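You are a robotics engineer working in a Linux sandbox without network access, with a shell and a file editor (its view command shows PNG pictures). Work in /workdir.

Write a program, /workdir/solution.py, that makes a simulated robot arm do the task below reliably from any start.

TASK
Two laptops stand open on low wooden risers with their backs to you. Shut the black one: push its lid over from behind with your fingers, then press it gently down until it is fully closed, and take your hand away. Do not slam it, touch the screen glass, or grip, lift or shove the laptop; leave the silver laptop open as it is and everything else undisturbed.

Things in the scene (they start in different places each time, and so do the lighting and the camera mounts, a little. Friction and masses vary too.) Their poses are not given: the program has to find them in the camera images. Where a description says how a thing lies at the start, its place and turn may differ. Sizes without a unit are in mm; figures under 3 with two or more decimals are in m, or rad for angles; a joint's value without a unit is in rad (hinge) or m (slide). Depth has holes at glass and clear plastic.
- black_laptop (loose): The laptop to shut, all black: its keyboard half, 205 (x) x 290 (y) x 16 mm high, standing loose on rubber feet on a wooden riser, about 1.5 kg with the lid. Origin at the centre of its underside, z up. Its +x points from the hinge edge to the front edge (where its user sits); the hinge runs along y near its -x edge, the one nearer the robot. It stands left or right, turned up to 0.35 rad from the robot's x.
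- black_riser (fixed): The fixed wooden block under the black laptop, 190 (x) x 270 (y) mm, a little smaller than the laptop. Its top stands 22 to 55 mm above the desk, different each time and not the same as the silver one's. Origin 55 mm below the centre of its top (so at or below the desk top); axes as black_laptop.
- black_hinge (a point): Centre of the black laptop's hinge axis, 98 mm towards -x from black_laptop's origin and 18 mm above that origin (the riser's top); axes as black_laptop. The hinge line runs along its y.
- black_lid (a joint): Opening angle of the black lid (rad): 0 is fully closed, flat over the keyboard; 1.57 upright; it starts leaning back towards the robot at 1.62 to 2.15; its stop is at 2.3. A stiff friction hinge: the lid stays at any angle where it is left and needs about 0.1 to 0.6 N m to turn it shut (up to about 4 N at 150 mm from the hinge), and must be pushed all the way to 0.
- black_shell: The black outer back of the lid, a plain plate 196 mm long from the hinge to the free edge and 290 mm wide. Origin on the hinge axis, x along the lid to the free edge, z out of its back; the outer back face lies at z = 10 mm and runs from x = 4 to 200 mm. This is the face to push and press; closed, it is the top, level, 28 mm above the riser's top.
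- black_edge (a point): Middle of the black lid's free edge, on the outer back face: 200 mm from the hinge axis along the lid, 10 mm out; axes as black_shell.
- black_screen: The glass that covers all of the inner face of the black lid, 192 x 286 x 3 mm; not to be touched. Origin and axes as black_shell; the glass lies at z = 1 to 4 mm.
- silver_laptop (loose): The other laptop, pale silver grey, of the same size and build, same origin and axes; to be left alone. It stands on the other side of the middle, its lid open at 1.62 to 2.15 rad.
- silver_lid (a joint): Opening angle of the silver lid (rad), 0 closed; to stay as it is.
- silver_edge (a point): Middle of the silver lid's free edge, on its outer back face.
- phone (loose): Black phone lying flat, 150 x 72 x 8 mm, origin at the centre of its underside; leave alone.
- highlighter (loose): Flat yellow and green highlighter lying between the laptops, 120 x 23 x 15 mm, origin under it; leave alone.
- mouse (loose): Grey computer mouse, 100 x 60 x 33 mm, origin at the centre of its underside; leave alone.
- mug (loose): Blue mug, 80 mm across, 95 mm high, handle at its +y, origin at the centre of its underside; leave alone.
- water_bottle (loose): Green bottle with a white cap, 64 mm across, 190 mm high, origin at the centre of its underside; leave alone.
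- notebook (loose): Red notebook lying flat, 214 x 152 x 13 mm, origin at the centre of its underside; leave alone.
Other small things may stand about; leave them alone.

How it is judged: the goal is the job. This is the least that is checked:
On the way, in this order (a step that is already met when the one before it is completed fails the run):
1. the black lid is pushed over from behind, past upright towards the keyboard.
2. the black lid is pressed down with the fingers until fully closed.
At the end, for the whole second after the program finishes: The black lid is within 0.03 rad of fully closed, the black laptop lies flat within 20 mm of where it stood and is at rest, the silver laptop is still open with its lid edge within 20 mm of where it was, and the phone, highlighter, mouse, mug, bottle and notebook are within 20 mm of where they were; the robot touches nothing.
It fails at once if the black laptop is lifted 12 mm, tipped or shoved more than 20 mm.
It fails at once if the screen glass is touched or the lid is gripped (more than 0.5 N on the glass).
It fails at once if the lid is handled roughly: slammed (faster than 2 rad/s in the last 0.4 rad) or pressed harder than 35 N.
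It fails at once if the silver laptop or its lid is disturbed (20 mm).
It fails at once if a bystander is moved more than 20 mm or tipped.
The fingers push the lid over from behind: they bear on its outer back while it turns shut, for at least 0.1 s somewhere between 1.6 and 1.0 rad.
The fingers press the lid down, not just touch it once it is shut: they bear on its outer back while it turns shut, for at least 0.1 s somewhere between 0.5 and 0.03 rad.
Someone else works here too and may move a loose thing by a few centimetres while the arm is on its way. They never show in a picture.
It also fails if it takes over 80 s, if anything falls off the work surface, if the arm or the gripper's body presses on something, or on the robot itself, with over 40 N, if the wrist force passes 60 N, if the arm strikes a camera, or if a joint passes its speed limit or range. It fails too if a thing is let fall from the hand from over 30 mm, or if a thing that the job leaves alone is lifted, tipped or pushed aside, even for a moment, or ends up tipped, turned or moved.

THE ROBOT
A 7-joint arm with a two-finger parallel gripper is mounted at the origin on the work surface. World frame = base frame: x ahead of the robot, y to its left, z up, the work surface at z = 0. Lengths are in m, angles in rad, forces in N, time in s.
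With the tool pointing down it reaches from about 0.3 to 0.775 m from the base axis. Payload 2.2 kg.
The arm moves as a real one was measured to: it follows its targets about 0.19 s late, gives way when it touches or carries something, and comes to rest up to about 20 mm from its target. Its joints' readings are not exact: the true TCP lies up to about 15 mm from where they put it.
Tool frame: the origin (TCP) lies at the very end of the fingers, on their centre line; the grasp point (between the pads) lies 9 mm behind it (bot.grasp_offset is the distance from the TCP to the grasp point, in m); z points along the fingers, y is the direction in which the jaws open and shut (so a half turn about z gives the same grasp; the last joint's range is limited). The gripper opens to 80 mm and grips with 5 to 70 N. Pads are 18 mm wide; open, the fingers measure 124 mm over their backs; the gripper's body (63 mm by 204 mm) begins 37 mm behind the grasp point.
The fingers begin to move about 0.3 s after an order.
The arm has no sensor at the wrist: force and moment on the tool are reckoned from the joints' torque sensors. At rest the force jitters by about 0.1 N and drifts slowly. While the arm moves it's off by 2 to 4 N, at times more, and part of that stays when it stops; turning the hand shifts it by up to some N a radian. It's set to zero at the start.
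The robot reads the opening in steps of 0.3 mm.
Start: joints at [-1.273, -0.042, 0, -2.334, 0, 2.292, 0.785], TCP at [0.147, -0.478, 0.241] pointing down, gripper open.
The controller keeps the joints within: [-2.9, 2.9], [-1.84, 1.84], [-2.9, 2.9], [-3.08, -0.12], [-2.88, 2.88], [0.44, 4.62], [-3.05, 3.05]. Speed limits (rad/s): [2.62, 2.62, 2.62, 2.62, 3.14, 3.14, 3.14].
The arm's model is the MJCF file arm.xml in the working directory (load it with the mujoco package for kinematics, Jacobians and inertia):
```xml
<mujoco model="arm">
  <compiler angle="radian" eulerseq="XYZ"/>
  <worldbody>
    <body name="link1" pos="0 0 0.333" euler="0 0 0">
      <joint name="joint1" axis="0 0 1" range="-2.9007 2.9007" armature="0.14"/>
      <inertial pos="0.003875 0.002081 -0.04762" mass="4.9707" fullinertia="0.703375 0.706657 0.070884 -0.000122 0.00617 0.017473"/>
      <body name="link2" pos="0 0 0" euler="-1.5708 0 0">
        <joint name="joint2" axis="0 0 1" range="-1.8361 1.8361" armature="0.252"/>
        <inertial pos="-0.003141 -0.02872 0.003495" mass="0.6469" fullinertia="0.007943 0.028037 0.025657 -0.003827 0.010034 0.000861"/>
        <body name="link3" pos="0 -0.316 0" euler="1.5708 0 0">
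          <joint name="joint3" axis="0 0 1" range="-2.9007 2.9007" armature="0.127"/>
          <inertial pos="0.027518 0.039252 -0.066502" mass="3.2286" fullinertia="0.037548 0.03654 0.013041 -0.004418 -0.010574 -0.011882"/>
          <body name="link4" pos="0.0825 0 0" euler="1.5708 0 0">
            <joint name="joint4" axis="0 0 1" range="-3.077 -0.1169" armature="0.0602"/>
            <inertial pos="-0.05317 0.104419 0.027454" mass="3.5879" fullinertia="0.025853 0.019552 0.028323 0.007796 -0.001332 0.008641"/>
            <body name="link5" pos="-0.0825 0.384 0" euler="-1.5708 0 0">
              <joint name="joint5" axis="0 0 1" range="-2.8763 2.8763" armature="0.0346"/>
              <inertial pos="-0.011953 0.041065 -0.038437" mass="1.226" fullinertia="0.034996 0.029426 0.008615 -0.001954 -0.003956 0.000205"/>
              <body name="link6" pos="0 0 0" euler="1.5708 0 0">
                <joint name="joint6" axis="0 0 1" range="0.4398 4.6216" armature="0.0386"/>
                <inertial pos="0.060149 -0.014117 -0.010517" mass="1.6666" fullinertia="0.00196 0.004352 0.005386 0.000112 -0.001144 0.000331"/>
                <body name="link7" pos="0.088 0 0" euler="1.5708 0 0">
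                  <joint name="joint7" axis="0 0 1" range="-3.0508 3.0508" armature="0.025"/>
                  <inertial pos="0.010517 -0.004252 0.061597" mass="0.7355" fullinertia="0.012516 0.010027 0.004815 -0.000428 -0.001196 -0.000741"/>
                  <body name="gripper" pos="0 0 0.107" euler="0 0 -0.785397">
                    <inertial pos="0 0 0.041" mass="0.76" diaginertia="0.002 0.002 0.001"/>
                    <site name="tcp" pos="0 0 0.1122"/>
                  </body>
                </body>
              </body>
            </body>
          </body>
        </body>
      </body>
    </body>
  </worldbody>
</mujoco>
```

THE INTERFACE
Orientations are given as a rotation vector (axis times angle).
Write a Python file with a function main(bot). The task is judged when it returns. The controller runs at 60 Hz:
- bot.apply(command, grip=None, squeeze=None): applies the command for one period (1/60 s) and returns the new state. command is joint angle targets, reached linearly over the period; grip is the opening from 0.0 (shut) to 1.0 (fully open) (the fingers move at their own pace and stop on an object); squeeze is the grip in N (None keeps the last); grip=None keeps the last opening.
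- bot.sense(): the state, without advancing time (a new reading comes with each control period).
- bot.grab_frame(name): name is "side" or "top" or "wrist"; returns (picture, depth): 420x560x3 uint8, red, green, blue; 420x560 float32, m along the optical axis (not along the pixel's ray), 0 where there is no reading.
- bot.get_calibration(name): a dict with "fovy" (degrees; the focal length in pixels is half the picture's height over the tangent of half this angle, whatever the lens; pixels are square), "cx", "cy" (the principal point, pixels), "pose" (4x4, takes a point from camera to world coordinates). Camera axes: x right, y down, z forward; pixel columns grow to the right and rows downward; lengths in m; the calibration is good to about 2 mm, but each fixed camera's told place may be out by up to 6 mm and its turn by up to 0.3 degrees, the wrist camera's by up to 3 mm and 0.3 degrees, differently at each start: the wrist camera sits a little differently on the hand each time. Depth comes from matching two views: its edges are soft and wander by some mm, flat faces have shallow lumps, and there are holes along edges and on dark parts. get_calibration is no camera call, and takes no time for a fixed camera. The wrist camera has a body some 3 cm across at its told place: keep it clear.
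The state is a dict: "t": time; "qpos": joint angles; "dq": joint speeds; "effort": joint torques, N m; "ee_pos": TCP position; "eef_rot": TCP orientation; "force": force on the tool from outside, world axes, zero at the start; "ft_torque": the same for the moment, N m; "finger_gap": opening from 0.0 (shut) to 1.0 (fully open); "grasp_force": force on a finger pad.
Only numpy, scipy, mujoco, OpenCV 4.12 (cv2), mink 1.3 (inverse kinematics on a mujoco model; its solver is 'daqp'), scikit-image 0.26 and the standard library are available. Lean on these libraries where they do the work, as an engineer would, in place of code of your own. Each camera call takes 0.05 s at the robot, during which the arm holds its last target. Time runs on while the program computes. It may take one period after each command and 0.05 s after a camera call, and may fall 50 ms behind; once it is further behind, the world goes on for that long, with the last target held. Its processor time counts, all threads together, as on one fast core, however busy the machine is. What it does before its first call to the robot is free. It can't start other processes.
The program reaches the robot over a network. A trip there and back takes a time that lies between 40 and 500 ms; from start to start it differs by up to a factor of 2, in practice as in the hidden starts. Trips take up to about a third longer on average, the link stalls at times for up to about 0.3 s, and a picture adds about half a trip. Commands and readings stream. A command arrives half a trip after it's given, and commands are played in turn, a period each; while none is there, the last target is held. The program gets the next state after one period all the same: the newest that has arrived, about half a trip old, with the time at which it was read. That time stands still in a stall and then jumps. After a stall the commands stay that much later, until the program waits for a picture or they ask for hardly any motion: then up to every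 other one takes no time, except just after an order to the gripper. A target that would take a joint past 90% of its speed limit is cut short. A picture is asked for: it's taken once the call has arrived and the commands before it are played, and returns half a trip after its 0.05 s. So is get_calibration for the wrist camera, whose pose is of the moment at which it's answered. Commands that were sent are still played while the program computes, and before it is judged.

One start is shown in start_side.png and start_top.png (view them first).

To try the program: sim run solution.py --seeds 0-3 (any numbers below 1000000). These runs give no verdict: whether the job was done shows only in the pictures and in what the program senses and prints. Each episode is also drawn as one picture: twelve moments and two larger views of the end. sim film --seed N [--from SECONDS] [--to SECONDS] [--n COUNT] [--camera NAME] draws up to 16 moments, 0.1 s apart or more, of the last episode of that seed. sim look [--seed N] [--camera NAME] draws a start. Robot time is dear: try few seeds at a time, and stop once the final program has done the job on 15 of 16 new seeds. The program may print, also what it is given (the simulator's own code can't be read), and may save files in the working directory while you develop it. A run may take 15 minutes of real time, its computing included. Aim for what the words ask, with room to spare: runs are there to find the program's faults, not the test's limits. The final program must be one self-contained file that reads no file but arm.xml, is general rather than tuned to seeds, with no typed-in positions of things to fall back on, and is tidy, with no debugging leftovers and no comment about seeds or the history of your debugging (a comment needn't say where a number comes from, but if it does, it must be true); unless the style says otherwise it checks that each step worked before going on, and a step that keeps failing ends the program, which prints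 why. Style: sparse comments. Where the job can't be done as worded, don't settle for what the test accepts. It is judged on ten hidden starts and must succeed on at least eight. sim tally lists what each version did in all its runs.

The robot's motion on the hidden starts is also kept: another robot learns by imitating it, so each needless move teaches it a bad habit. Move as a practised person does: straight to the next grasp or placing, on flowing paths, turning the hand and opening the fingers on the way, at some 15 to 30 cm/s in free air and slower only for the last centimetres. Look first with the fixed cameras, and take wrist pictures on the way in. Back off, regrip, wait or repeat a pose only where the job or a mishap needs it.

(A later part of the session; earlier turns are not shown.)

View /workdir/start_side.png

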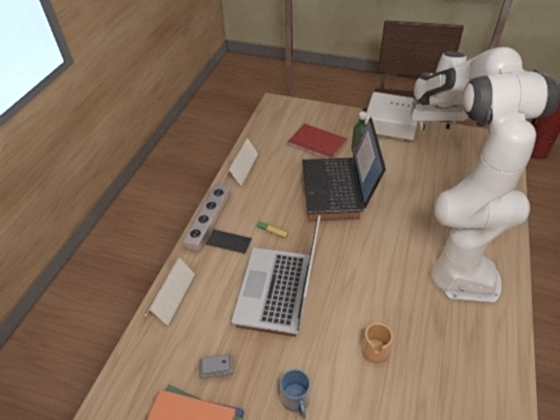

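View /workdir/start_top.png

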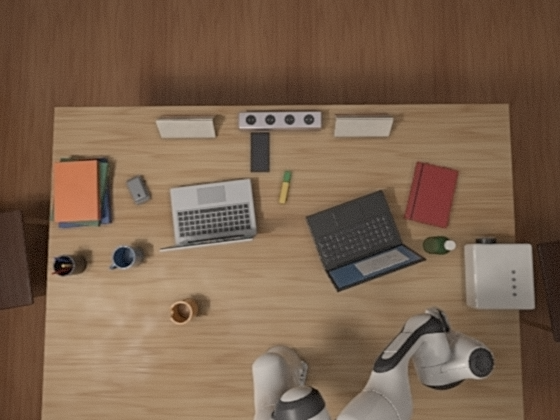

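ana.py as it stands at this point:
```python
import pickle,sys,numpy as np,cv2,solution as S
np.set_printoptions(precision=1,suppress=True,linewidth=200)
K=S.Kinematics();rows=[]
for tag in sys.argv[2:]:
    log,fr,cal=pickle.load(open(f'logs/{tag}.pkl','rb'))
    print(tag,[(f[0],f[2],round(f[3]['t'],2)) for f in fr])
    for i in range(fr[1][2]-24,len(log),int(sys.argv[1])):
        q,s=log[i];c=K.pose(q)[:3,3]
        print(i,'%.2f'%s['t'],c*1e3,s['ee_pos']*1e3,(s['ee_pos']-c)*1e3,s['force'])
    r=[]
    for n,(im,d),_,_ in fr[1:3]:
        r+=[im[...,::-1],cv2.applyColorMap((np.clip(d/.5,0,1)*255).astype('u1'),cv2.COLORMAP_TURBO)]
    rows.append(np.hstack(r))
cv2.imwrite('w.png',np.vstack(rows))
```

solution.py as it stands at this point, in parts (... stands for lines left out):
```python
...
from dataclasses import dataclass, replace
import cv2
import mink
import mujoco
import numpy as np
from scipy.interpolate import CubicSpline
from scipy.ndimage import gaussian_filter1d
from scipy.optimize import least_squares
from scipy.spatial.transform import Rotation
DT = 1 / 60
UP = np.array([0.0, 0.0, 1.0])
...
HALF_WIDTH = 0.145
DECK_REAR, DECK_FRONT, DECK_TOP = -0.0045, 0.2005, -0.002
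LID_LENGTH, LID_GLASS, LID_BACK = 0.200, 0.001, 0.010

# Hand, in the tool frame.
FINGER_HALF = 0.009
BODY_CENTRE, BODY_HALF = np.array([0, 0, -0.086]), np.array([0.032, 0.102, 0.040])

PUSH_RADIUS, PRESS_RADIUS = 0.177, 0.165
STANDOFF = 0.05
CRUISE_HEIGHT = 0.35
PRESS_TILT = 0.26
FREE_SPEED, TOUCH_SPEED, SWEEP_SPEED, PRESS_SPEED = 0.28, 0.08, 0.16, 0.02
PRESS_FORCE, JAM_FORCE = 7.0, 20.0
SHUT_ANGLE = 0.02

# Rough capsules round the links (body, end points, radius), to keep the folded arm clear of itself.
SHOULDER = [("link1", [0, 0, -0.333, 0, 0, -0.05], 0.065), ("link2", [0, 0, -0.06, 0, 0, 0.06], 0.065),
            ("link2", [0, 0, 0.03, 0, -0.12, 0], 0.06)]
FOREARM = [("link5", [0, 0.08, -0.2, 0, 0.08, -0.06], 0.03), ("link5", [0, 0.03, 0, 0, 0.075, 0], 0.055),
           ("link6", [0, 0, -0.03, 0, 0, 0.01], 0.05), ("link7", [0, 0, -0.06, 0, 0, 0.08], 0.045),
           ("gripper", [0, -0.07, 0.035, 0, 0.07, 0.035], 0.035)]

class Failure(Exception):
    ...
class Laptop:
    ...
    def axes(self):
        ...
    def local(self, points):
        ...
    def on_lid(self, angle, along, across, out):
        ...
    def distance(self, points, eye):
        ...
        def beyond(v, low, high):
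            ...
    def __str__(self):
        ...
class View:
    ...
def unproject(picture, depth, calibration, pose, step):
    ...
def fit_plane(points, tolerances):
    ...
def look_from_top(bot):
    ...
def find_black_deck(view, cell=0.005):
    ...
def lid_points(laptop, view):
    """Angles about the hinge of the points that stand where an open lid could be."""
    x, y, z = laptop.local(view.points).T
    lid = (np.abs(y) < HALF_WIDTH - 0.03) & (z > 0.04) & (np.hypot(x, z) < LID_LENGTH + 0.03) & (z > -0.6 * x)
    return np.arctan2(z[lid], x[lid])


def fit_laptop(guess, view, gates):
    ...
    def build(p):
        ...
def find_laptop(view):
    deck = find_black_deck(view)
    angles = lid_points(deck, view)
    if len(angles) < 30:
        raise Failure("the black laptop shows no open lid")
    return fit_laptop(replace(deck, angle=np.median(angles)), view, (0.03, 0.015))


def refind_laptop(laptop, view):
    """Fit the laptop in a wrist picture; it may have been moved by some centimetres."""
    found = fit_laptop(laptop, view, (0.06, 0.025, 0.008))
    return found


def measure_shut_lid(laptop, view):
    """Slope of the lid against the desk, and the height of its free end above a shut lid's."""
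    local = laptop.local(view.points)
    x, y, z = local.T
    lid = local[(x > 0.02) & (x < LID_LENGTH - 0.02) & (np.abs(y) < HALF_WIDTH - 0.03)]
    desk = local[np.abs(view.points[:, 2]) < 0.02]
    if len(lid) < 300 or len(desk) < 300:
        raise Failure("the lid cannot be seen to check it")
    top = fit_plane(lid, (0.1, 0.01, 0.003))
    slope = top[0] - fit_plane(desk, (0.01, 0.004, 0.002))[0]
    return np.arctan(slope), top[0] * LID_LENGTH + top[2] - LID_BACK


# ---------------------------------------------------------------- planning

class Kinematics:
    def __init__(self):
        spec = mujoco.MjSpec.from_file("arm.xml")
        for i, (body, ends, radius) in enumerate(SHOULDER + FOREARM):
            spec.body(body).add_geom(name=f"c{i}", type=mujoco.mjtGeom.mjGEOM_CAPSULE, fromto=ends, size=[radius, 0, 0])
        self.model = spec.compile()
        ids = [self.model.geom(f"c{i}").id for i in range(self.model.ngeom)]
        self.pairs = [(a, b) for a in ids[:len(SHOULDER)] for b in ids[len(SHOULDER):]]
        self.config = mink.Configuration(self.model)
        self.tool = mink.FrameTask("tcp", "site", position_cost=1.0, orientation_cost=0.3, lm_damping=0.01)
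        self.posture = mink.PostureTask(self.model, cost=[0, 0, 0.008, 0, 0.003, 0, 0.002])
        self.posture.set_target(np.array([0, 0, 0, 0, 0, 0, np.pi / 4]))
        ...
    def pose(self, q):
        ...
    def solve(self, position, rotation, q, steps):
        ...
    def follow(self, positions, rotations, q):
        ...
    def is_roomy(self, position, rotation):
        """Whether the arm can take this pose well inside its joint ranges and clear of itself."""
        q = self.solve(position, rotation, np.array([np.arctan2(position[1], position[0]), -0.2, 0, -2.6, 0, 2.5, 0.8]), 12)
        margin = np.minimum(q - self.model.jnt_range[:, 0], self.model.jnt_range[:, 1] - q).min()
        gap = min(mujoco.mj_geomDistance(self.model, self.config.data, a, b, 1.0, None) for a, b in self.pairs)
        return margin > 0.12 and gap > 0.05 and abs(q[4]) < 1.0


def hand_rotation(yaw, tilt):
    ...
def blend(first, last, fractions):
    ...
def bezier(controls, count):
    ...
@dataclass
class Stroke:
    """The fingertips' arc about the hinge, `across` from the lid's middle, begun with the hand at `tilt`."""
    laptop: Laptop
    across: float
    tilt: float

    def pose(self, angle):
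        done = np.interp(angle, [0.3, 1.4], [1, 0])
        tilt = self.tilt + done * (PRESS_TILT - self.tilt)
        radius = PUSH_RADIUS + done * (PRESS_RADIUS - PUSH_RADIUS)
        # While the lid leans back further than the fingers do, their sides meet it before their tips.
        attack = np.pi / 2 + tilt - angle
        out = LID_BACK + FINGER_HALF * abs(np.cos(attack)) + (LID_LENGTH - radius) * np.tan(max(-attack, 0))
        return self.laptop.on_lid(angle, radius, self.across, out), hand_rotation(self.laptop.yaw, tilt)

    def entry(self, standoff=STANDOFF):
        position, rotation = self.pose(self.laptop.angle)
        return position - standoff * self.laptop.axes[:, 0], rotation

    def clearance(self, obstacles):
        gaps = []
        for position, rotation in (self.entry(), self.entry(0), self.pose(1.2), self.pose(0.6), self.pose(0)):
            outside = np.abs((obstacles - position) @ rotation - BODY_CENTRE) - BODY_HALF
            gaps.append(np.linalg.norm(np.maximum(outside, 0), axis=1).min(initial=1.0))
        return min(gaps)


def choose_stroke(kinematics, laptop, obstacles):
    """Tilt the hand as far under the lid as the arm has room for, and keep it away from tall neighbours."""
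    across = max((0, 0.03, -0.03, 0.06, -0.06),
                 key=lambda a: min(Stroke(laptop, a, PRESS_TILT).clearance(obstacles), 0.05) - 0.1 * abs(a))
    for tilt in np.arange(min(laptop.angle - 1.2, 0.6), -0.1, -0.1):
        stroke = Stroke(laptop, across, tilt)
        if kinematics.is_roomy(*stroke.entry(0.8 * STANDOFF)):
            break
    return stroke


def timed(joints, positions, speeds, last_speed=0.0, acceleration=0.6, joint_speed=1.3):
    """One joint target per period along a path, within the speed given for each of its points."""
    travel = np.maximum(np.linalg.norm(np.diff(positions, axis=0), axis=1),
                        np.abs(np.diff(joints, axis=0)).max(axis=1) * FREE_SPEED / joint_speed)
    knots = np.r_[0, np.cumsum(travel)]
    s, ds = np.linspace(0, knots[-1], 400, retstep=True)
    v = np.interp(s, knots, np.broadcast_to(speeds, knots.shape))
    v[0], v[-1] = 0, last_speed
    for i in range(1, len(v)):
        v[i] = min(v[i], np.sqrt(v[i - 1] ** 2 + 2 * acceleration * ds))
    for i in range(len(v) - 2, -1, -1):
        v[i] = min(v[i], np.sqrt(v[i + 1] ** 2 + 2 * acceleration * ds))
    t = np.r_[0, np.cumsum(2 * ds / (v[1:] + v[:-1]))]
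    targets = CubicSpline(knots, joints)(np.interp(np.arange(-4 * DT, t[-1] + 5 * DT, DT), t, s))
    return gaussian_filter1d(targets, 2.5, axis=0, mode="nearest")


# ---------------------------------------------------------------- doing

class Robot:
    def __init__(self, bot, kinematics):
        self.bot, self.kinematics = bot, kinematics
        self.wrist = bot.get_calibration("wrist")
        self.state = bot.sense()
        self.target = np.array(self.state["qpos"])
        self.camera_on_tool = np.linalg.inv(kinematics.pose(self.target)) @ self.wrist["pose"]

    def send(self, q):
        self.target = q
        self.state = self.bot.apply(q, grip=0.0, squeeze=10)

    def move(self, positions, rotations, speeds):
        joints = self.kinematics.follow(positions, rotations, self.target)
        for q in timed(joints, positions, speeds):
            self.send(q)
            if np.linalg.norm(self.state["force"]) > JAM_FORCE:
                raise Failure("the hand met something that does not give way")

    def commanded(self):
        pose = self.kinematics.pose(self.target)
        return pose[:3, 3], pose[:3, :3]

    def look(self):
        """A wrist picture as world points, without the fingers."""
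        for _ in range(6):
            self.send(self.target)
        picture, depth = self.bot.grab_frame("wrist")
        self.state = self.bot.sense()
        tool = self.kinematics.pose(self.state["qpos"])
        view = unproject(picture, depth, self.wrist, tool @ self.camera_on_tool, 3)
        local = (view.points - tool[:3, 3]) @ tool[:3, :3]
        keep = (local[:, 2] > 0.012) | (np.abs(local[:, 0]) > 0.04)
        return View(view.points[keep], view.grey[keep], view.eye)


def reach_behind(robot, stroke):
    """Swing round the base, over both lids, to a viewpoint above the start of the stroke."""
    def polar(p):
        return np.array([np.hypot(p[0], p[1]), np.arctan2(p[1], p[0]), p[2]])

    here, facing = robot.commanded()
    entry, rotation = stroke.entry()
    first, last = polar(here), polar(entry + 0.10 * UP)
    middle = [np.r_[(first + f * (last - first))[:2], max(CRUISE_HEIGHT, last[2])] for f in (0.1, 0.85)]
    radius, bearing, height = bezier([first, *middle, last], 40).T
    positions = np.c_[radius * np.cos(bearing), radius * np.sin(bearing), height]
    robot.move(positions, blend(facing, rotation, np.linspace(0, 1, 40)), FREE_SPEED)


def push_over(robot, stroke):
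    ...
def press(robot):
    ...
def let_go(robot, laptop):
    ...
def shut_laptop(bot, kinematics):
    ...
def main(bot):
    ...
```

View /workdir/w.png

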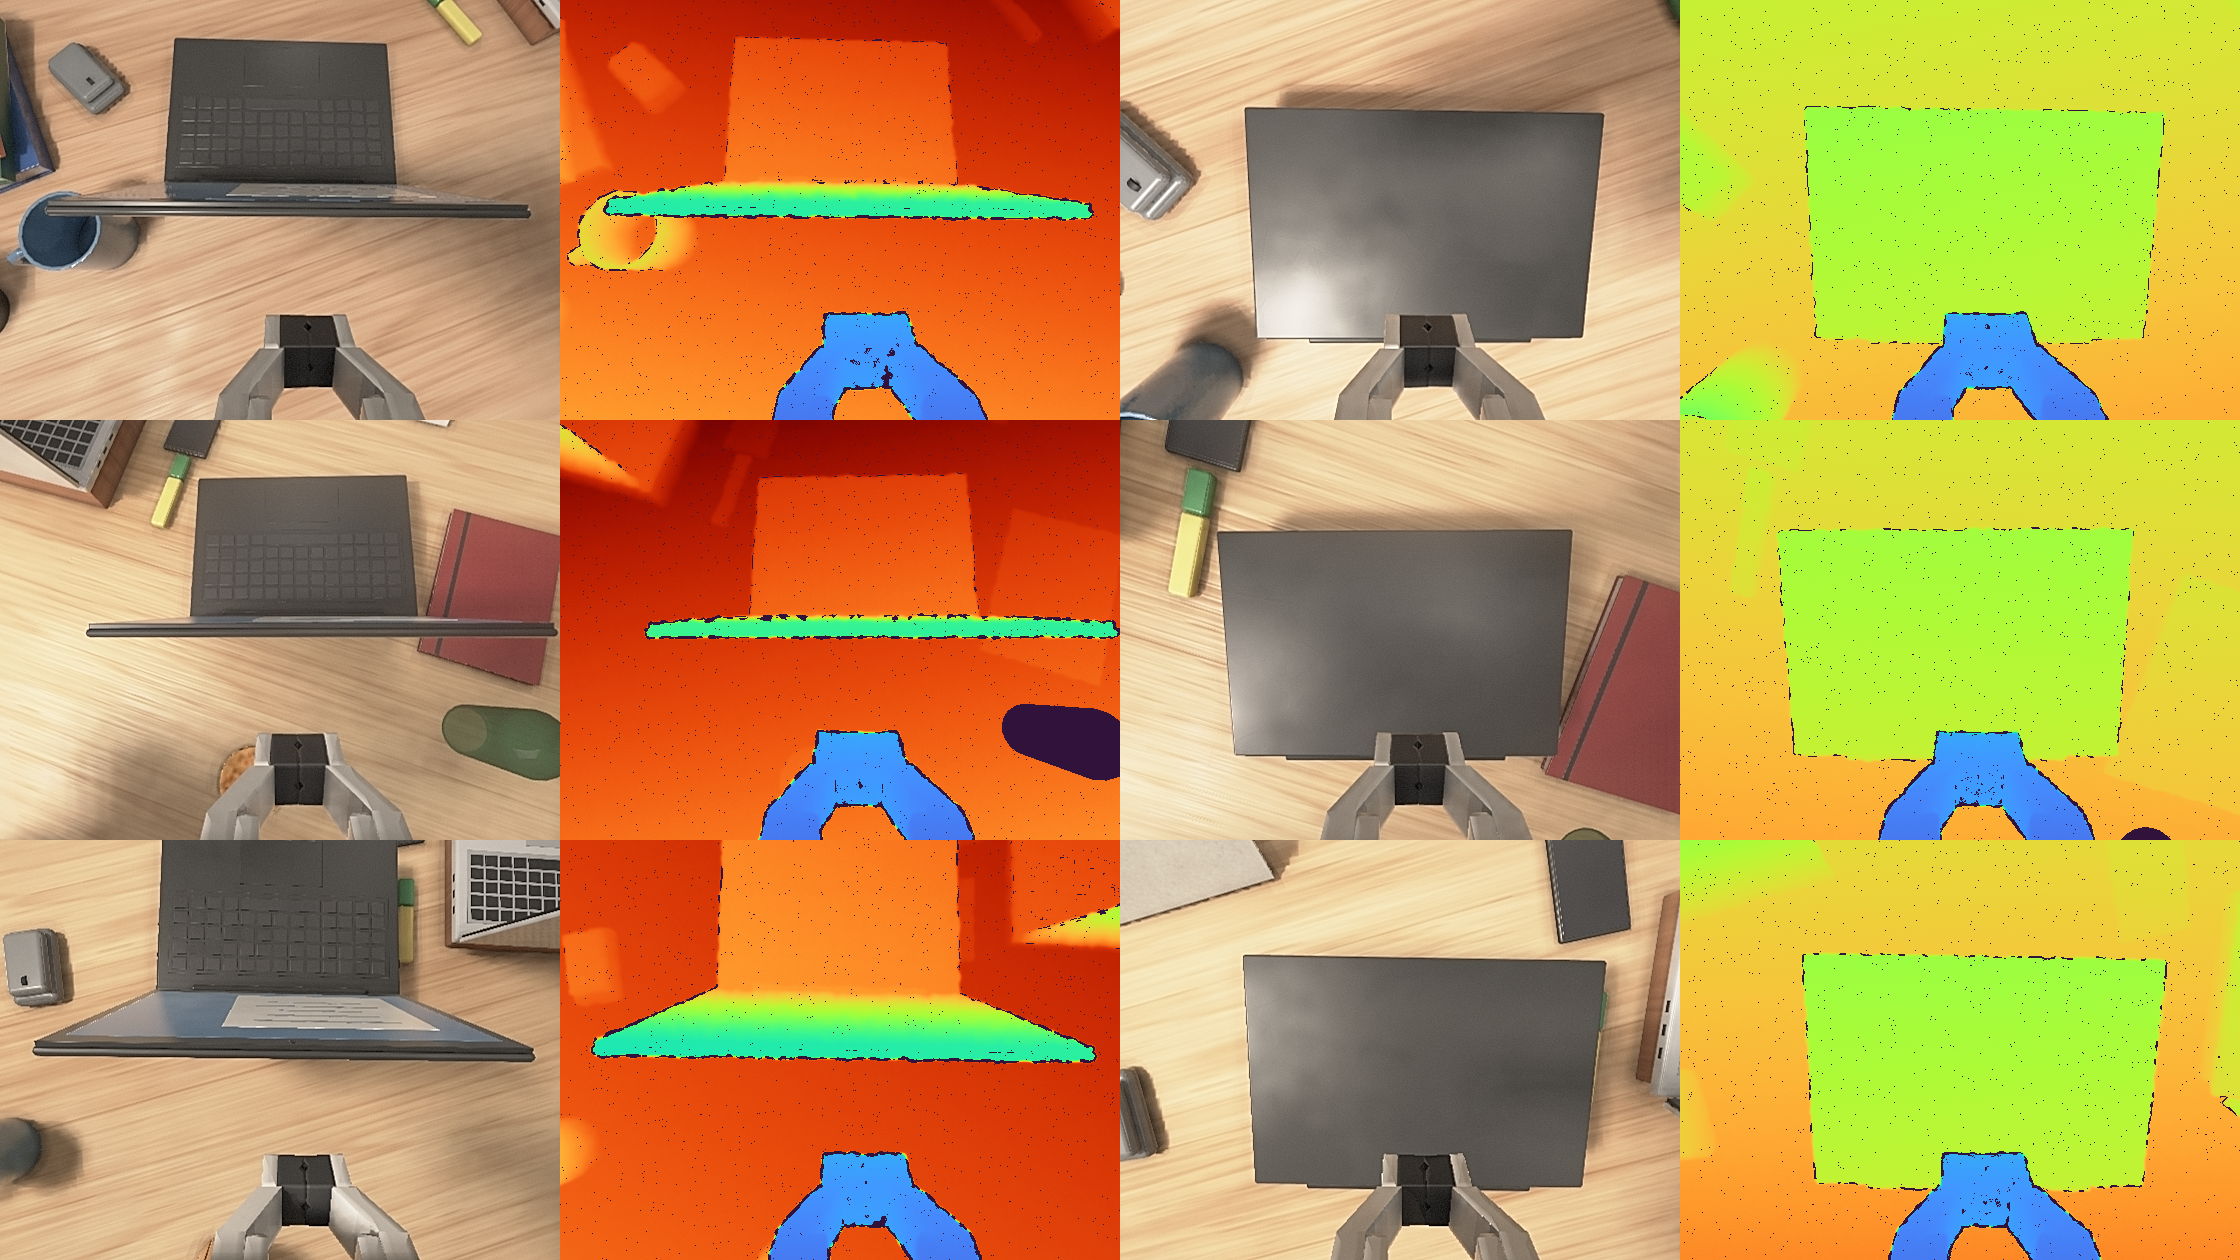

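```bash
cd /workdir; cat > edit1.py <<'E'
s=open('solution.py').read()
def rep(a,b):
    global s
    assert s.count(a)==1,a
    s=s.replace(a,b)
def between(a,b,new):
    global s
    i=s.index(a); j=s.index(b,i) if b else len(s)
    s=s[:i]+new+s[j:]
between('PUSH_RADIUS, PRESS','# Rough caps','''PUSH_INSET, PRESS_INSET = 0.019, 0.042  # fingertips inside the lid's free edge
STANDOFF = 0.05
CRUISE_HEIGHT = 0.35
PRESS_TILT = 0.26
OVERTRAVEL = 0.026  # the arm gives way, so aiming this far below the shut lid makes a light press
FREE_SPEED, TOUCH_SPEED, SWEEP_SPEED, LANDING_SPEED, PRESS_SPEED = 0.28, 0.08, 0.16, 0.035, 0.01
PRESS_FORCE, JAM_FORCE = 3.5, 16.0
SHUT_ANGLE, AJAR_ANGLE = 0.015, 0.6
ATTEMPTS = 3

''')
between('def refind_laptop','# ---------------------------------------------------------------- planning','''def refind_laptop(laptop, view):
    """Fit the laptop in a wrist picture; it may have been moved by some centimetres."""
    found = fit_laptop(laptop, view, (0.06, 0.025, 0.008))
    lid = view.points[lid_points(found, view)[0]]
    if len(lid) < 100 or np.median(found.distance(lid, view.eye)) > 0.005:
        raise Failure("the lid in the wrist picture does not match the laptop's shape")
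    return found


def measure_low_lid(laptop, view):
    """Slope of the lid against the desk, and how far its middle is from where a shut lid's would be."""
    local = laptop.local(view.points)
    x, y, z = local.T
    core = local[(x > 0.02) & (x < LID_LENGTH - 0.04) & (np.abs(y) < HALF_WIDTH - 0.03)]
    desk = local[np.abs(view.points[:, 2]) < 0.025]
    if len(core) < 300 or len(desk) < 300:
        raise Failure("the lid cannot be seen to check it")
    top = fit_plane(core, (0.1, 0.01, 0.003))
    if top[2] < (LID_BACK + DECK_TOP) / 2:
        raise Failure("the keyboard is still uncovered: the fingers missed the lid")
    slope = top[0] - fit_plane(desk, (0.01, 0.004, 0.002))[0]
    face = (np.abs(local[:, :2] @ top[:2] + top[2] - z) < 0.003) & (np.abs(y) < HALF_WIDTH + 0.025) \\
        & (np.abs(x - LID_LENGTH / 2) < LID_LENGTH / 2 + 0.025)
    middle = np.percentile(local[face, :2], [2, 98], axis=0).mean(axis=0)
    return np.arctan(slope), np.linalg.norm(middle - [LID_LENGTH / 2, 0])


''')
rep('''"""Angles about the hinge of the points that stand where an open lid could be."""''','''"""Which points stand where an open lid could be, and their angles about the hinge."""''')
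rep("return np.arctan2(z[lid], x[lid])","return lid, np.arctan2(z[lid], x[lid])")
rep("angles = lid_points(deck, view)","_, angles = lid_points(deck, view)")
between('    def pose(self, angle):','    def clearance','''    def pose(self, angle):
        tilt = np.interp(angle, [0.3, 1.4], [PRESS_TILT, self.tilt])
        attack = np.pi / 2 + tilt - angle
        inset = np.interp(attack, [0.1, 1.7], [PUSH_INSET, PRESS_INSET])
        # While the lid leans back further than the fingers do, their sides meet it before their tips.
        lean = max(-attack, 0)
        along = LID_LENGTH - inset * np.cos(lean)
        out = LID_BACK + FINGER_HALF * abs(np.cos(attack)) + inset * np.sin(lean)
        return self.laptop.on_lid(angle, along, self.across, out), hand_rotation(self.laptop.yaw, tilt)

    def entry(self, standoff=STANDOFF):
        position, rotation = self.pose(self.laptop.angle)
        angle = min(self.laptop.angle, np.pi / 2)
        return position + standoff * self.laptop.axes @ [-np.sin(angle), 0, np.cos(angle)], rotation

''')
rep("np.arange(min(laptop.angle - 1.2, 0.6), -0.1, -0.1)","np.linspace(np.clip(laptop.angle - 1.2, PRESS_TILT, 0.6), 0, 7)")
rep("speeds, last_speed=0.0, acceleration","speeds, acceleration")
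rep("v[0], v[-1] = 0, last_speed","v[0] = v[-1] = 0")
between('class Robot:','    def look(self)','''class Robot:
    def __init__(self, bot, kinematics):
        self.bot, self.kinematics = bot, kinematics
        self.wrist = bot.get_calibration("wrist")
        self.state = bot.sense()
        self.trail = [np.array(self.state["qpos"])]
        self.camera_on_tool = np.linalg.inv(kinematics.pose(self.trail[-1])) @ self.wrist["pose"]

    def send(self, q):
        self.trail.append(q)
        self.state = self.bot.apply(q, grip=0.0, squeeze=10)

    def commanded(self):
        pose = self.kinematics.pose(self.trail[-1])
        return pose[:3, 3], pose[:3, :3]

    def plan(self, positions, rotations, speeds):
        return timed(self.kinematics.follow(positions, rotations, self.trail[-1]), positions, speeds)

    def guard(self, free_force):
        """Retrace the last stretch and give up if the hand meets something that does not give way."""
        if np.linalg.norm(self.state["force"] - free_force) > JAM_FORCE:
            for q in gaussian_filter1d(np.array(self.trail[:-90:-1]), 4, axis=0, mode="nearest"):
                self.send(q)
            raise Failure("the hand met something that does not give way")

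''')
rep("            self.send(self.target)\n        picture","            self.send(self.trail[-1])\n        picture")
between("    middle = [np.r_[(first",None,'''    middle = [np.r_[(first + f * (last - first))[:2], max(CRUISE_HEIGHT, last[2])] for f in (0.03, 0.35, 0.9)]
    radius, bearing, height = bezier([first, *middle, last], 40).T
    positions = np.c_[radius * np.cos(bearing), radius * np.sin(bearing), height]
    free_force = robot.state["force"]
    for q in robot.plan(positions, blend(facing, rotation, np.linspace(0, 1, 40)), FREE_SPEED):
        robot.send(q)
        robot.guard(free_force)


def push_and_press(robot, stroke):
    """One movement: down behind the lid, round its hinge, and on until the keyboard stops it. True if it did."""
    here, facing = robot.commanded()
    entry, rotation = stroke.entry()
    angles = np.linspace(stroke.laptop.angle, 0, int(stroke.laptop.angle / 0.07) + 2)
    arc, turns = zip(*map(stroke.pose, angles))
    swoop = bezier([here, entry, arc[0]], 14)[:-1]
    press = arc[-1] - np.outer(np.linspace(0, OVERTRAVEL, 5)[1:], UP)
    rotations = np.r_[blend(facing, rotation, np.minimum(np.arange(len(swoop)) / 8, 1)), turns, [turns[-1]] * len(press)]
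    sweep_speeds = np.minimum(np.interp(angles[0] - angles, [0.05, 0.35], [TOUCH_SPEED, SWEEP_SPEED]),
                              np.interp(angles, [0.03, 0.6], [LANDING_SPEED, SWEEP_SPEED]))
    speeds = np.r_[np.interp(np.linalg.norm(swoop - arc[0], axis=1), [0.015, 0.07], [sweep_speeds[0], FREE_SPEED]),
                   sweep_speeds, np.linspace(LANDING_SPEED, PRESS_SPEED, len(press) + 1)[1:]]
    targets = robot.plan(np.r_[swoop, arc, press], rotations, speeds)

    # The force reading drifts, so the press is judged against what was felt just above the shut height.
    free_force = robot.state["force"]
    felt = [free_force[2]]
    for q in [*targets, *[targets[-1]] * 60]:
        robot.send(q)
        if robot.state["ee_pos"][2] > arc[-1][2] + 0.008:
            robot.guard(free_force)
            felt.append(robot.state["force"][2])
        elif robot.state["force"][2] > np.median(felt[-20:]) + PRESS_FORCE:
            return True
    return False


def let_go(robot, laptop):
    """Lift the hand to where its camera sees the whole lid."""
    here, facing = robot.commanded()
    positions = bezier([here, here + 0.10 * UP, here + 0.17 * UP - 0.06 * laptop.axes[:, 0]], 14)
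    for q in robot.plan(positions, [facing] * len(positions), FREE_SPEED):
        robot.send(q)


def shut_laptop(bot, kinematics):
    scene = look_from_top(bot)
    robot = Robot(bot, kinematics)
    laptop = find_laptop(scene)
    print("top camera:", laptop)
    tall = scene.points[scene.points[:, 2] > 0.1]
    obstacles = tall[laptop.distance(tall, scene.eye) > 0.025]
    reach_behind(robot, choose_stroke(kinematics, laptop, obstacles))

    laptop = refind_laptop(laptop, robot.look())
    stroke = choose_stroke(kinematics, laptop, obstacles)
    print(f"wrist camera: {laptop}; hand tilted {stroke.tilt:.2f}, {stroke.across:.2f} from the middle")

    for _ in range(ATTEMPTS):
        pressed = push_and_press(robot, stroke)
        let_go(robot, laptop)
        angle, shift = measure_low_lid(laptop, robot.look())
        print(f"stop {'felt' if pressed else 'not felt'}; lid at {angle:.3f} rad, {1000 * shift:.0f} mm from its place")
        if angle < SHUT_ANGLE:
            return
        if angle > AJAR_ANGLE:
            raise Failure("the lid did not follow the fingers down")
        stroke = replace(stroke, laptop=replace(laptop, angle=angle))
    raise Failure(f"the lid is still ajar after {ATTEMPTS} presses")


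def main(bot):
    kinematics = Kinematics()
    try:
        shut_laptop(bot, kinematics)
        print("the black laptop is shut")
    except Failure as failure:
        print("stopped:", failure)
''')
open('solution.py','w').write(s)
E
python edit1.py; cat > off2.py <<'E'
import pickle,glob,time,sys,numpy as np
import solution as S
from dataclasses import replace
np.set_printoptions(precision=3,suppress=True,linewidth=200)
K=S.Kinematics();rng=np.random.default_rng(0)
class Rep:
    def __init__(s,fr,cal): s.fr=list(fr); s.cal=cal; s.s=cal['wrist_s']
    def get_calibration(s,n): return s.cal[n]
    def grab_frame(s,n):
        f=s.fr.pop(0); s.s=f[3] if n=='wrist' else s.s; return f[1]
    def sense(s): return s.s
    def apply(s,q,**k): return s.s
for f in sorted(glob.glob('logs/*.pkl')):
    log,fr,cal=pickle.load(open(f,'rb')); b=Rep(fr,cal)
    sc=S.look_from_top(b); r=S.Robot(b,K); l=S.find_laptop(sc); v=r.look(); w=S.refind_laptop(l,v)
    print(f,w,S.measure_low_lid(w,r.look()))
    E=[];bad=0;t=time.process_time()
    for i in range(40):
        a=rng.uniform(0,6.28); g=S.Laptop(l.hinge+.05*np.array([np.cos(a),np.sin(a),0]),l.yaw+rng.uniform(-.2,.2),l.angle+rng.uniform(-.06,.06))
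        try: x=S.refind_laptop(g,v); E.append(np.r_[(x.hinge-w.hinge)@w.axes,x.yaw-w.yaw,x.angle-w.angle])
        except S.Failure as e: bad+=1
    print('   bad',bad,'maxerr',np.abs(E).max(0),'cpu',(time.process_time()-t)/40)
E
cat > off3.py <<'E'
import pickle,glob,numpy as np, solution as S
K=S.Kinematics();D=pickle.load(open(sorted(glob.glob('data/c*'))[0],'rb'));rng=np.random.default_rng(1)
class Fake:
    def __init__(s): s.q=D['s']['qpos']; s.log=[]
    def get_calibration(s,n): return D[n][2]
    def sense(s): return dict(qpos=s.q,force=np.zeros(3),ee_pos=np.ones(3))
    def apply(s,q,**k): s.q=q; s.log.append(q); return s.sense()
def lid(l): return np.array([l.on_lid(l.angle,a,y,o) for a in np.linspace(.1,.2,8) for y in np.linspace(-.145,.145,25) for o in(.001,.01)])
def box(P,c,h): return np.linalg.norm(np.maximum(abs(P-c)-h,0),axis=1).min()
def rnd(side):
    r=rng.uniform(.55,.72);y=side*rng.uniform(.15,.37 if side>0 else .32);yaw=rng.choice([-.35,.35,rng.uniform(-.35,.35)])
    return S.Laptop(np.array([np.sqrt(r*r-y*y)-.098*np.cos(yaw),y-.098*np.sin(yaw),rng.choice([.04,.073])]),yaw,rng.choice([1.62,2.15,rng.uniform(1.62,2.15)]))
R=[]
for i in range(150):
    sd=rng.choice([-1,1]);b=rnd(sd);s=rnd(-sd);B,Sv=lid(b),lid(s)
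    if np.linalg.norm(B[::3,None]-Sv[::3],axis=2).min()<.02: continue
    f=Fake();r=S.Robot(f,K);st=S.choose_stroke(K,b,Sv);S.reach_behind(r,st);n=len(f.log);S.push_and_press(r,st);S.let_go(r,b)
    g=[1,1,1,1]
    for j in range(0,len(f.log),4):
        T=K.pose(f.log[j]);loc=lambda P:(P+[0,0,.012*(j<n)]-T[:3,3])@T[:3,:3]
        hand=lambda P:min(box(P,S.BODY_CENTRE,S.BODY_HALF),box(P,[0,0,-.023],[.01,.025,.023]),box(P,[.07,0,-.094],[.035,.025,.02]))
        g[0]=min(g[0],hand(loc(Sv)))
        if j<n: g[1]=min(g[1],hand(loc(B)))
        g[3]=min(g[3],min(S.mujoco.mj_geomDistance(K.model,K.config.data,a,c,1.,None) for a,c in K.pairs))
    for a in np.linspace(b.angle,0,20):
        p,Ro=st.pose(a);P=(lid(S.replace(b,angle=a))-p)@Ro;g[2]=min(g[2],box(P,S.BODY_CENTRE,S.BODY_HALF))
    R.append(g+[st.tilt,abs(st.across),abs(np.diff(f.log,axis=0)).max()*60])
print('silver, black in transit, body-lid, self, tilt, across, qd');print(np.percentile(R,[0,5,50,95,100],axis=0).round(3))
E
export OMP_NUM_THREADS=1; python off2.py; python off3.py
```

```text
logs/20696.pkl hinge [ 0.465 -0.291  0.055], yaw 0.31, lid 1.858 (np.float64(-5.7057115854395934e-05), np.float64(0.00609322259856333))
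   bad 0 maxerr [0.005 0.007 0.    0.001 0.061] cpu 0.0172640504
logs/34990.pkl hinge [0.524 0.186 0.079], yaw -0.30, lid 2.016 (np.float64(-4.0590697672172295e-05), np.float64(0.007358962846375975))
   bad 0 maxerr [0.    0.005 0.    0.001 0.   ] cpu 0.01718680005
logs/95756.pkl hinge [0.398 0.352 0.053], yaw -0.36, lid 1.932 (np.float64(-0.00030097974832350727), np.float64(0.007496310263068316))
   bad 0 maxerr [0.    0.012 0.    0.002 0.   ] cpu 0.017386375575
Traceback (most recent call last):
  File "/workdir/off3.py", line 17, in <module>
    f=Fake();r=S.Robot(f,K);st=S.choose_stroke(K,b,Sv);S.reach_behind(r,st);n=len(f.log);S.push_and_press(r,st);S.let_go(r,b)
                                                                                         ~~~~~~~~~~~~~~~~^^^^^^
  File "/workdir/solution.py", line 404, in push_and_press
    targets = robot.plan(np.r_[swoop, arc, press], rotations, speeds)
  File "/workdir/solution.py", line 352, in plan
    return timed(self.kinematics.follow(positions, rotations, self.trail[-1]), positions, speeds)
                 ~~~~~~~~~~~~~~~~~~~~~~^^^^^^^^^^^^^^^^^^^^^^^^^^^^^^^^^^^^^^
  File "/workdir/solution.py", line 246, in follow
    raise Failure(f"{position.round(3)} is out of reach")
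solution.Failure: [ 0.54  -0.29   0.209] is out of reach
```

```bash
cd /workdir; export OMP_NUM_THREADS=1; sed -i 's/;S.push_and_press(r,st);S.let_go(r,b)/\n    try: S.push_and_press(r,st);S.let_go(r,b)\n    except S.Failure as e: print(e,b,st.tilt,st.across,K.config.q.round(2),K.tool.compute_error(K.config).round(4)); continue/' off3.py; python off3.py
cat >> off2.py <<'E'
    E=np.array(E);print(E[np.argsort(-abs(E[:,4]))[:3]])
    b=Rep(fr[2:],cal);r.bot=b;v2=r.look();L=w.local(v2.points);k=(abs(L[:,2]-.01)<.004)&(abs(L[:,1])<.18)&(abs(L[:,0]-.1)<.14)
    print(np.percentile(L[k,:2],[0,.3,2,98,99.7,100],axis=0).T)
E
python off2.py
```

```text
[ 0.54  -0.29   0.209] is out of reach hinge [ 0.515 -0.28   0.04 ], yaw -0.35, lid 2.150 0.6 0 [ 1.67 -0.35 -2.28 -2.3  -0.88  3.06  1.28] [-0.0021 -0.0041  0.0043  0.0036 -0.0087 -0.0023]
silver, black in transit, body-lid, self, tilt, across, qd
[[0.041 0.06  0.018 0.063 0.    0.    0.605]
 [0.052 0.061 0.018 0.099 0.    0.    0.674]
 [0.108 0.081 0.028 0.152 0.42  0.    0.869]
 [0.375 0.084 0.028 0.222 0.6   0.    1.3  ]
 [0.459 0.084 0.028 0.222 0.6   0.03  1.3  ]]
logs/20696.pkl hinge [ 0.465 -0.291  0.055], yaw 0.31, lid 1.858 (np.float64(-5.7057115854395934e-05), np.float64(0.00609322259856333))
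   bad 0 maxerr [0.005 0.007 0.    0.001 0.061] cpu 0.015015441349999997
[[-0.005 -0.004  0.    -0.001 -0.061]
 [-0.    -0.002  0.    -0.001 -0.001]
 [-0.    -0.002 -0.    -0.001 -0.001]]
[[-0.002  0.003  0.009  0.192  0.196  0.198]
 [-0.139 -0.137 -0.129  0.143  0.148  0.151]]
logs/34990.pkl hinge [0.524 0.186 0.079], yaw -0.30, lid 2.016 (np.float64(-4.0590697672172295e-05), np.float64(0.007358962846375975))
   bad 0 maxerr [0.    0.005 0.    0.001 0.   ] cpu 0.014896288950000003
[[-0.    -0.001 -0.     0.    -0.   ]
 [-0.    -0.    -0.    -0.    -0.   ]
 [-0.    -0.    -0.     0.    -0.   ]]
[[-0.001  0.002  0.013  0.189  0.191  0.193]
 [-0.15  -0.148 -0.141  0.131  0.136  0.138]]
logs/95756.pkl hinge [0.398 0.352 0.053], yaw -0.36, lid 1.932 (np.float64(-0.00030097974832350727), np.float64(0.007496310263068316))
   bad 0 maxerr [0.    0.012 0.    0.002 0.   ] cpu 0.014876667674999993
[[-0.     0.012  0.     0.002 -0.   ]
 [ 0.     0.005 -0.     0.001 -0.   ]
 [-0.     0.004 -0.     0.001 -0.   ]]
[[ 0.003  0.005  0.013  0.194  0.197  0.198]
 [-0.149 -0.145 -0.131  0.131  0.135  0.138]]
```

```bash
cd /workdir; export OMP_NUM_THREADS=1; cat > t.py <<'E'
exec(open('off3.py').read().split('R=[]')[0])
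np.set_printoptions(precision=2,suppress=True)
b=S.Laptop(np.array([.515,-.28,.04]),-.35,2.15);f=Fake();r=S.Robot(f,K);st=S.choose_stroke(K,b,np.zeros((0,3)));S.reach_behind(r,st)
o=K.solve
def sv(*a): q=o(*a);print(a[0],q);return q
K.solve=sv
try:S.push_and_press(r,st)
except Exception as e:print(e)
E
python t.py | head -32
cat > diff.py <<'E'
import pickle,sys,numpy as np,cv2
rows=[]
for tag in sys.argv[1:]:
    log,fr,cal=pickle.load(open(f'logs/{tag}.pkl','rb'))
    t=[f[1][0][80:340,:,::-1] for f in fr if f[0]=='top']
    g=[cv2.cvtColor(np.ascontiguousarray(x),cv2.COLOR_BGR2GRAY) for x in t]
    o=cv2.resize(np.dstack([g[0],g[1],g[1]]),None,fx=1.6,fy=1.6,interpolation=cv2.INTER_CUBIC);cv2.putText(o,tag,(5,20),0,.7,(255,255,255),2);rows.append(o)
if len(rows)%2: rows.append(rows[0]*0)
cv2.imwrite('d.png',np.vstack([np.hstack(rows[i:i+2]) for i in range(0,len(rows),2)]))
E
python diff.py 95756 20696 34990
```

View /workdir/d.png

```text
[ 0.36 -0.22  0.27] [-0.38 -0.49 -0.16 -2.94  0.34  3.05  0.27]
[ 0.36 -0.22  0.25] [-0.32 -0.44 -0.2  -2.95  0.38  3.1   0.23]
[ 0.36 -0.22  0.24] [-0.25 -0.4  -0.26 -2.95  0.42  3.16  0.19]
[ 0.36 -0.23  0.23] [-0.15 -0.36 -0.34 -2.95  0.46  3.21  0.16]
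[ 0.37 -0.23  0.22] [-0.04 -0.33 -0.45 -2.94  0.47  3.25  0.14]
[ 0.37 -0.23  0.21] [ 0.08 -0.3  -0.58 -2.93  0.44  3.29  0.15]
[ 0.37 -0.23  0.2 ] [ 0.19 -0.27 -0.7  -2.93  0.36  3.32  0.21]
[ 0.38 -0.23  0.2 ] [ 0.28 -0.25 -0.82 -2.92  0.25  3.35  0.3 ]
[ 0.38 -0.23  0.19] [ 0.35 -0.22 -0.93 -2.91  0.12  3.37  0.39]
[ 0.39 -0.23  0.19] [ 0.43 -0.19 -1.03 -2.9   0.    3.38  0.49]
[ 0.39 -0.24  0.18] [ 0.52 -0.16 -1.14 -2.88 -0.09  3.39  0.58]
[ 0.4  -0.24  0.18] [ 0.63 -0.15 -1.25 -2.86 -0.13  3.39  0.61]
[ 0.41 -0.24  0.18] [ 0.75 -0.15 -1.36 -2.84 -0.08  3.38  0.57]
[ 0.42 -0.24  0.19] [ 0.75 -0.15 -1.32 -2.81  0.02  3.35  0.5 ]
[ 0.43 -0.25  0.19] [ 0.79 -0.15 -1.33 -2.77  0.1   3.32  0.45]
[ 0.44 -0.25  0.2 ] [ 0.85 -0.15 -1.37 -2.74  0.18  3.3   0.39]
[ 0.45 -0.26  0.2 ] [ 0.95 -0.14 -1.45 -2.7   0.26  3.27  0.33]
[ 0.46 -0.26  0.21] [ 1.08 -0.13 -1.56 -2.66  0.31  3.25  0.29]
[ 0.47 -0.26  0.21] [ 1.25 -0.13 -1.73 -2.62  0.3   3.24  0.31]
[ 0.48 -0.27  0.21] [ 1.42 -0.13 -1.91 -2.59  0.21  3.23  0.38]
[ 0.49 -0.27  0.21] [ 1.58 -0.15 -2.09 -2.55  0.09  3.22  0.48]
[ 0.51 -0.28  0.21] [ 1.72 -0.17 -2.25 -2.51 -0.04  3.2   0.6 ]
[ 0.52 -0.28  0.21] [ 1.81 -0.2  -2.36 -2.46 -0.22  3.19  0.74]
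[ 0.53 -0.29  0.21] [ 1.83 -0.25 -2.41 -2.4  -0.47  3.16  0.96]
[ 0.54 -0.29  0.21] [ 1.67 -0.35 -2.28 -2.3  -0.88  3.06  1.29]
[ 0.54 -0.29  0.21] is out of reach
```

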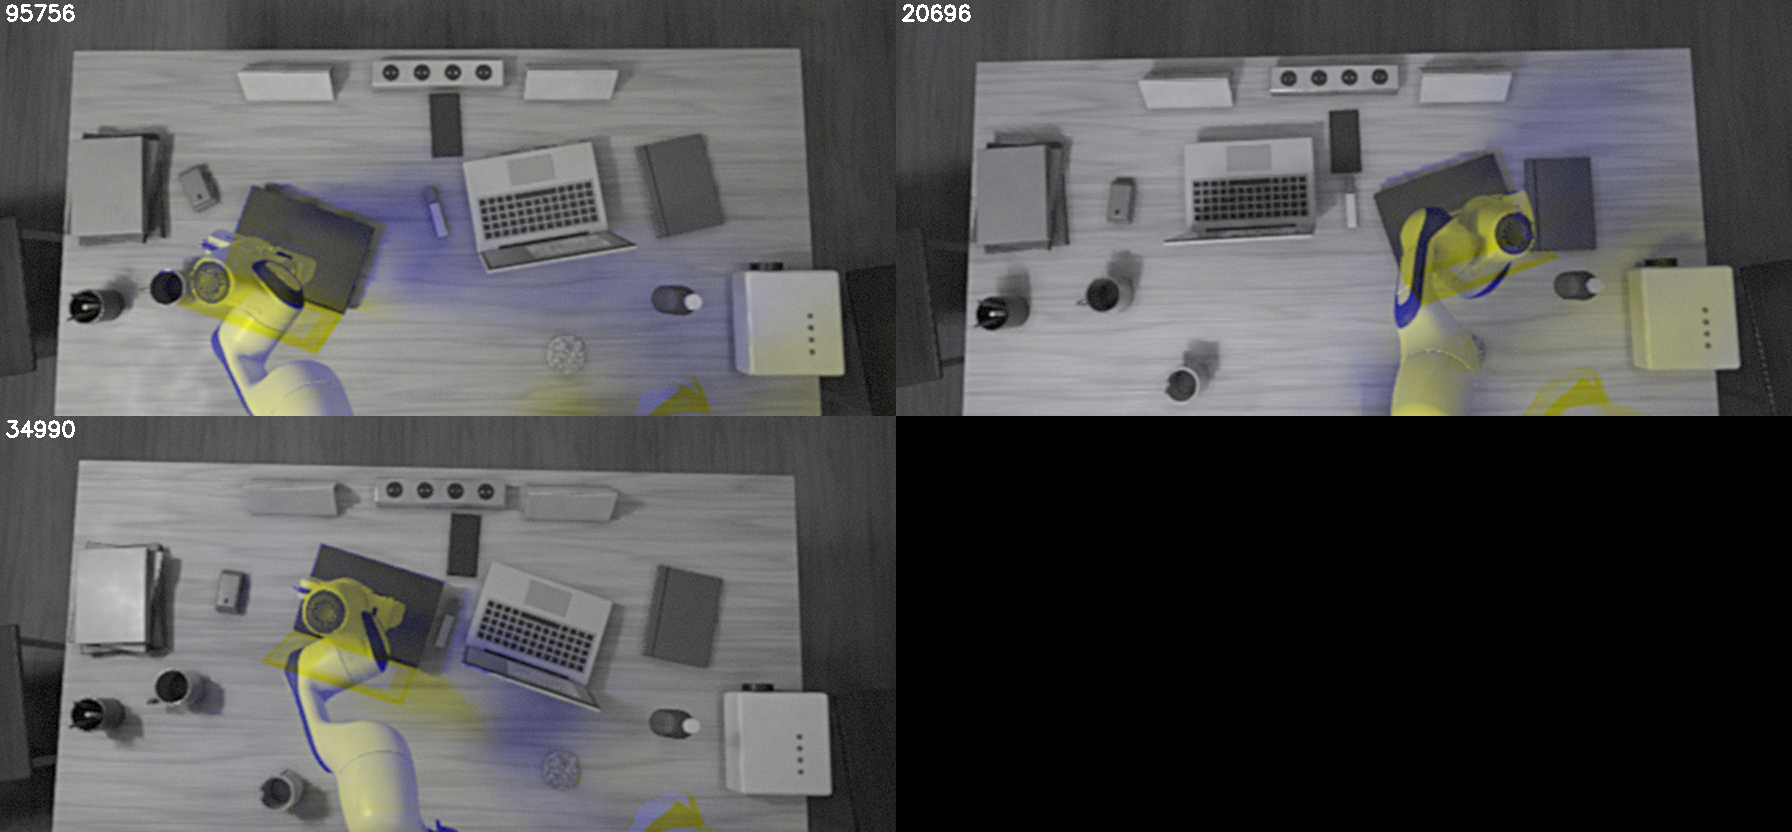

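```bash
cd /workdir; export OMP_NUM_THREADS=1; cat > edit2.py <<'E'
exec(open('edit1.py').read().split("between('PUSH_RADIUS")[0])
rep("PRESS_TILT = 0.26\n","MAX_TILT = 0.6\n")
rep("well inside its joint ranges and clear of itself.","well inside its joint ranges, clear of itself, with a bent wrist.")
rep("gap > 0.05 and abs(q[4]) < 1.0","gap > 0.05 and abs(q[4]) < 1.0 and q[5] < np.pi - 0.2")
rep("        tilt = np.interp(angle, [0.3, 1.4], [PRESS_TILT, self.tilt])\n",
"""        reach = np.linalg.norm(self.laptop.on_lid(0, LID_LENGTH - PRESS_INSET, self.across, 0)[:2])
        press_tilt = np.interp(reach, [0.6, 0.8], [0.08, 0.32])
        tilt = np.interp(angle, [0.4, 1.6], [press_tilt, self.tilt])
""")
rep("Stroke(laptop, a, PRESS_TILT)","Stroke(laptop, a, MAX_TILT / 2)")
rep("np.clip(laptop.angle - 1.2, PRESS_TILT, 0.6), 0, 7)","np.clip(laptop.angle - 1.2, MAX_TILT / 2, MAX_TILT), 0, 9)")
rep("        if kinematics.is_roomy(*stroke.entry(0.8 * STANDOFF)):","        if all(kinematics.is_roomy(*pose) for pose in (stroke.entry(0.8 * STANDOFF), stroke.pose(laptop.angle))):")
rep("(0.06, 0.025, 0.008)","(0.06, 0.03, 0.015, 0.008)")
rep("[2, 98]","[0.3, 99.7]")
open('solution.py','w').write(s)
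E
python edit2.py; sed -i 's/range(150)/range(600)/; s/abs(np.diff(f.log,axis=0)).max()\*60\]/abs(np.diff(f.log,axis=0)).max()*60,abs(np.array(f.log)[:,2]).max(),np.array(f.log)[:,5].max(),(len(f.log)-n)\/60]/' off3.py; python off3.py; python off2.py | grep -A1 logs; cat solution.py tail_dev.py > dev.py
```

```text
silver, black in transit, body-lid, self, tilt, across, qd
[[0.04  0.056 0.018 0.072 0.    0.    0.605 0.012 2.519 7.317]
 [0.053 0.063 0.019 0.115 0.075 0.    0.669 0.019 2.577 7.317]
 [0.118 0.081 0.028 0.163 0.42  0.    0.83  0.071 2.722 7.7  ]
 [0.373 0.084 0.028 0.222 0.6   0.    1.3   0.161 2.917 8.083]
 [0.504 0.084 0.028 0.222 0.6   0.06  1.3   0.204 2.939 8.15 ]]
logs/20696.pkl hinge [ 0.464 -0.291  0.055], yaw 0.31, lid 1.857 (np.float64(-6.74591176768291e-05), np.float64(0.005373282357354729))
   bad 0 maxerr [0.005 0.004 0.    0.001 0.059] cpu 0.01858956645
--
logs/34990.pkl hinge [0.524 0.186 0.079], yaw -0.30, lid 2.016 (np.float64(-3.585360374696764e-05), np.float64(0.008737904397662118))
   bad 0 maxerr [0.    0.001 0.    0.    0.   ] cpu 0.016848256449999998
--
logs/95756.pkl hinge [0.398 0.352 0.053], yaw -0.36, lid 1.932 (np.float64(-0.00026885627316380813), np.float64(0.007846667005520953))
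   bad 0 maxerr [0.    0.002 0.    0.001 0.   ] cpu 0.017563465775
```

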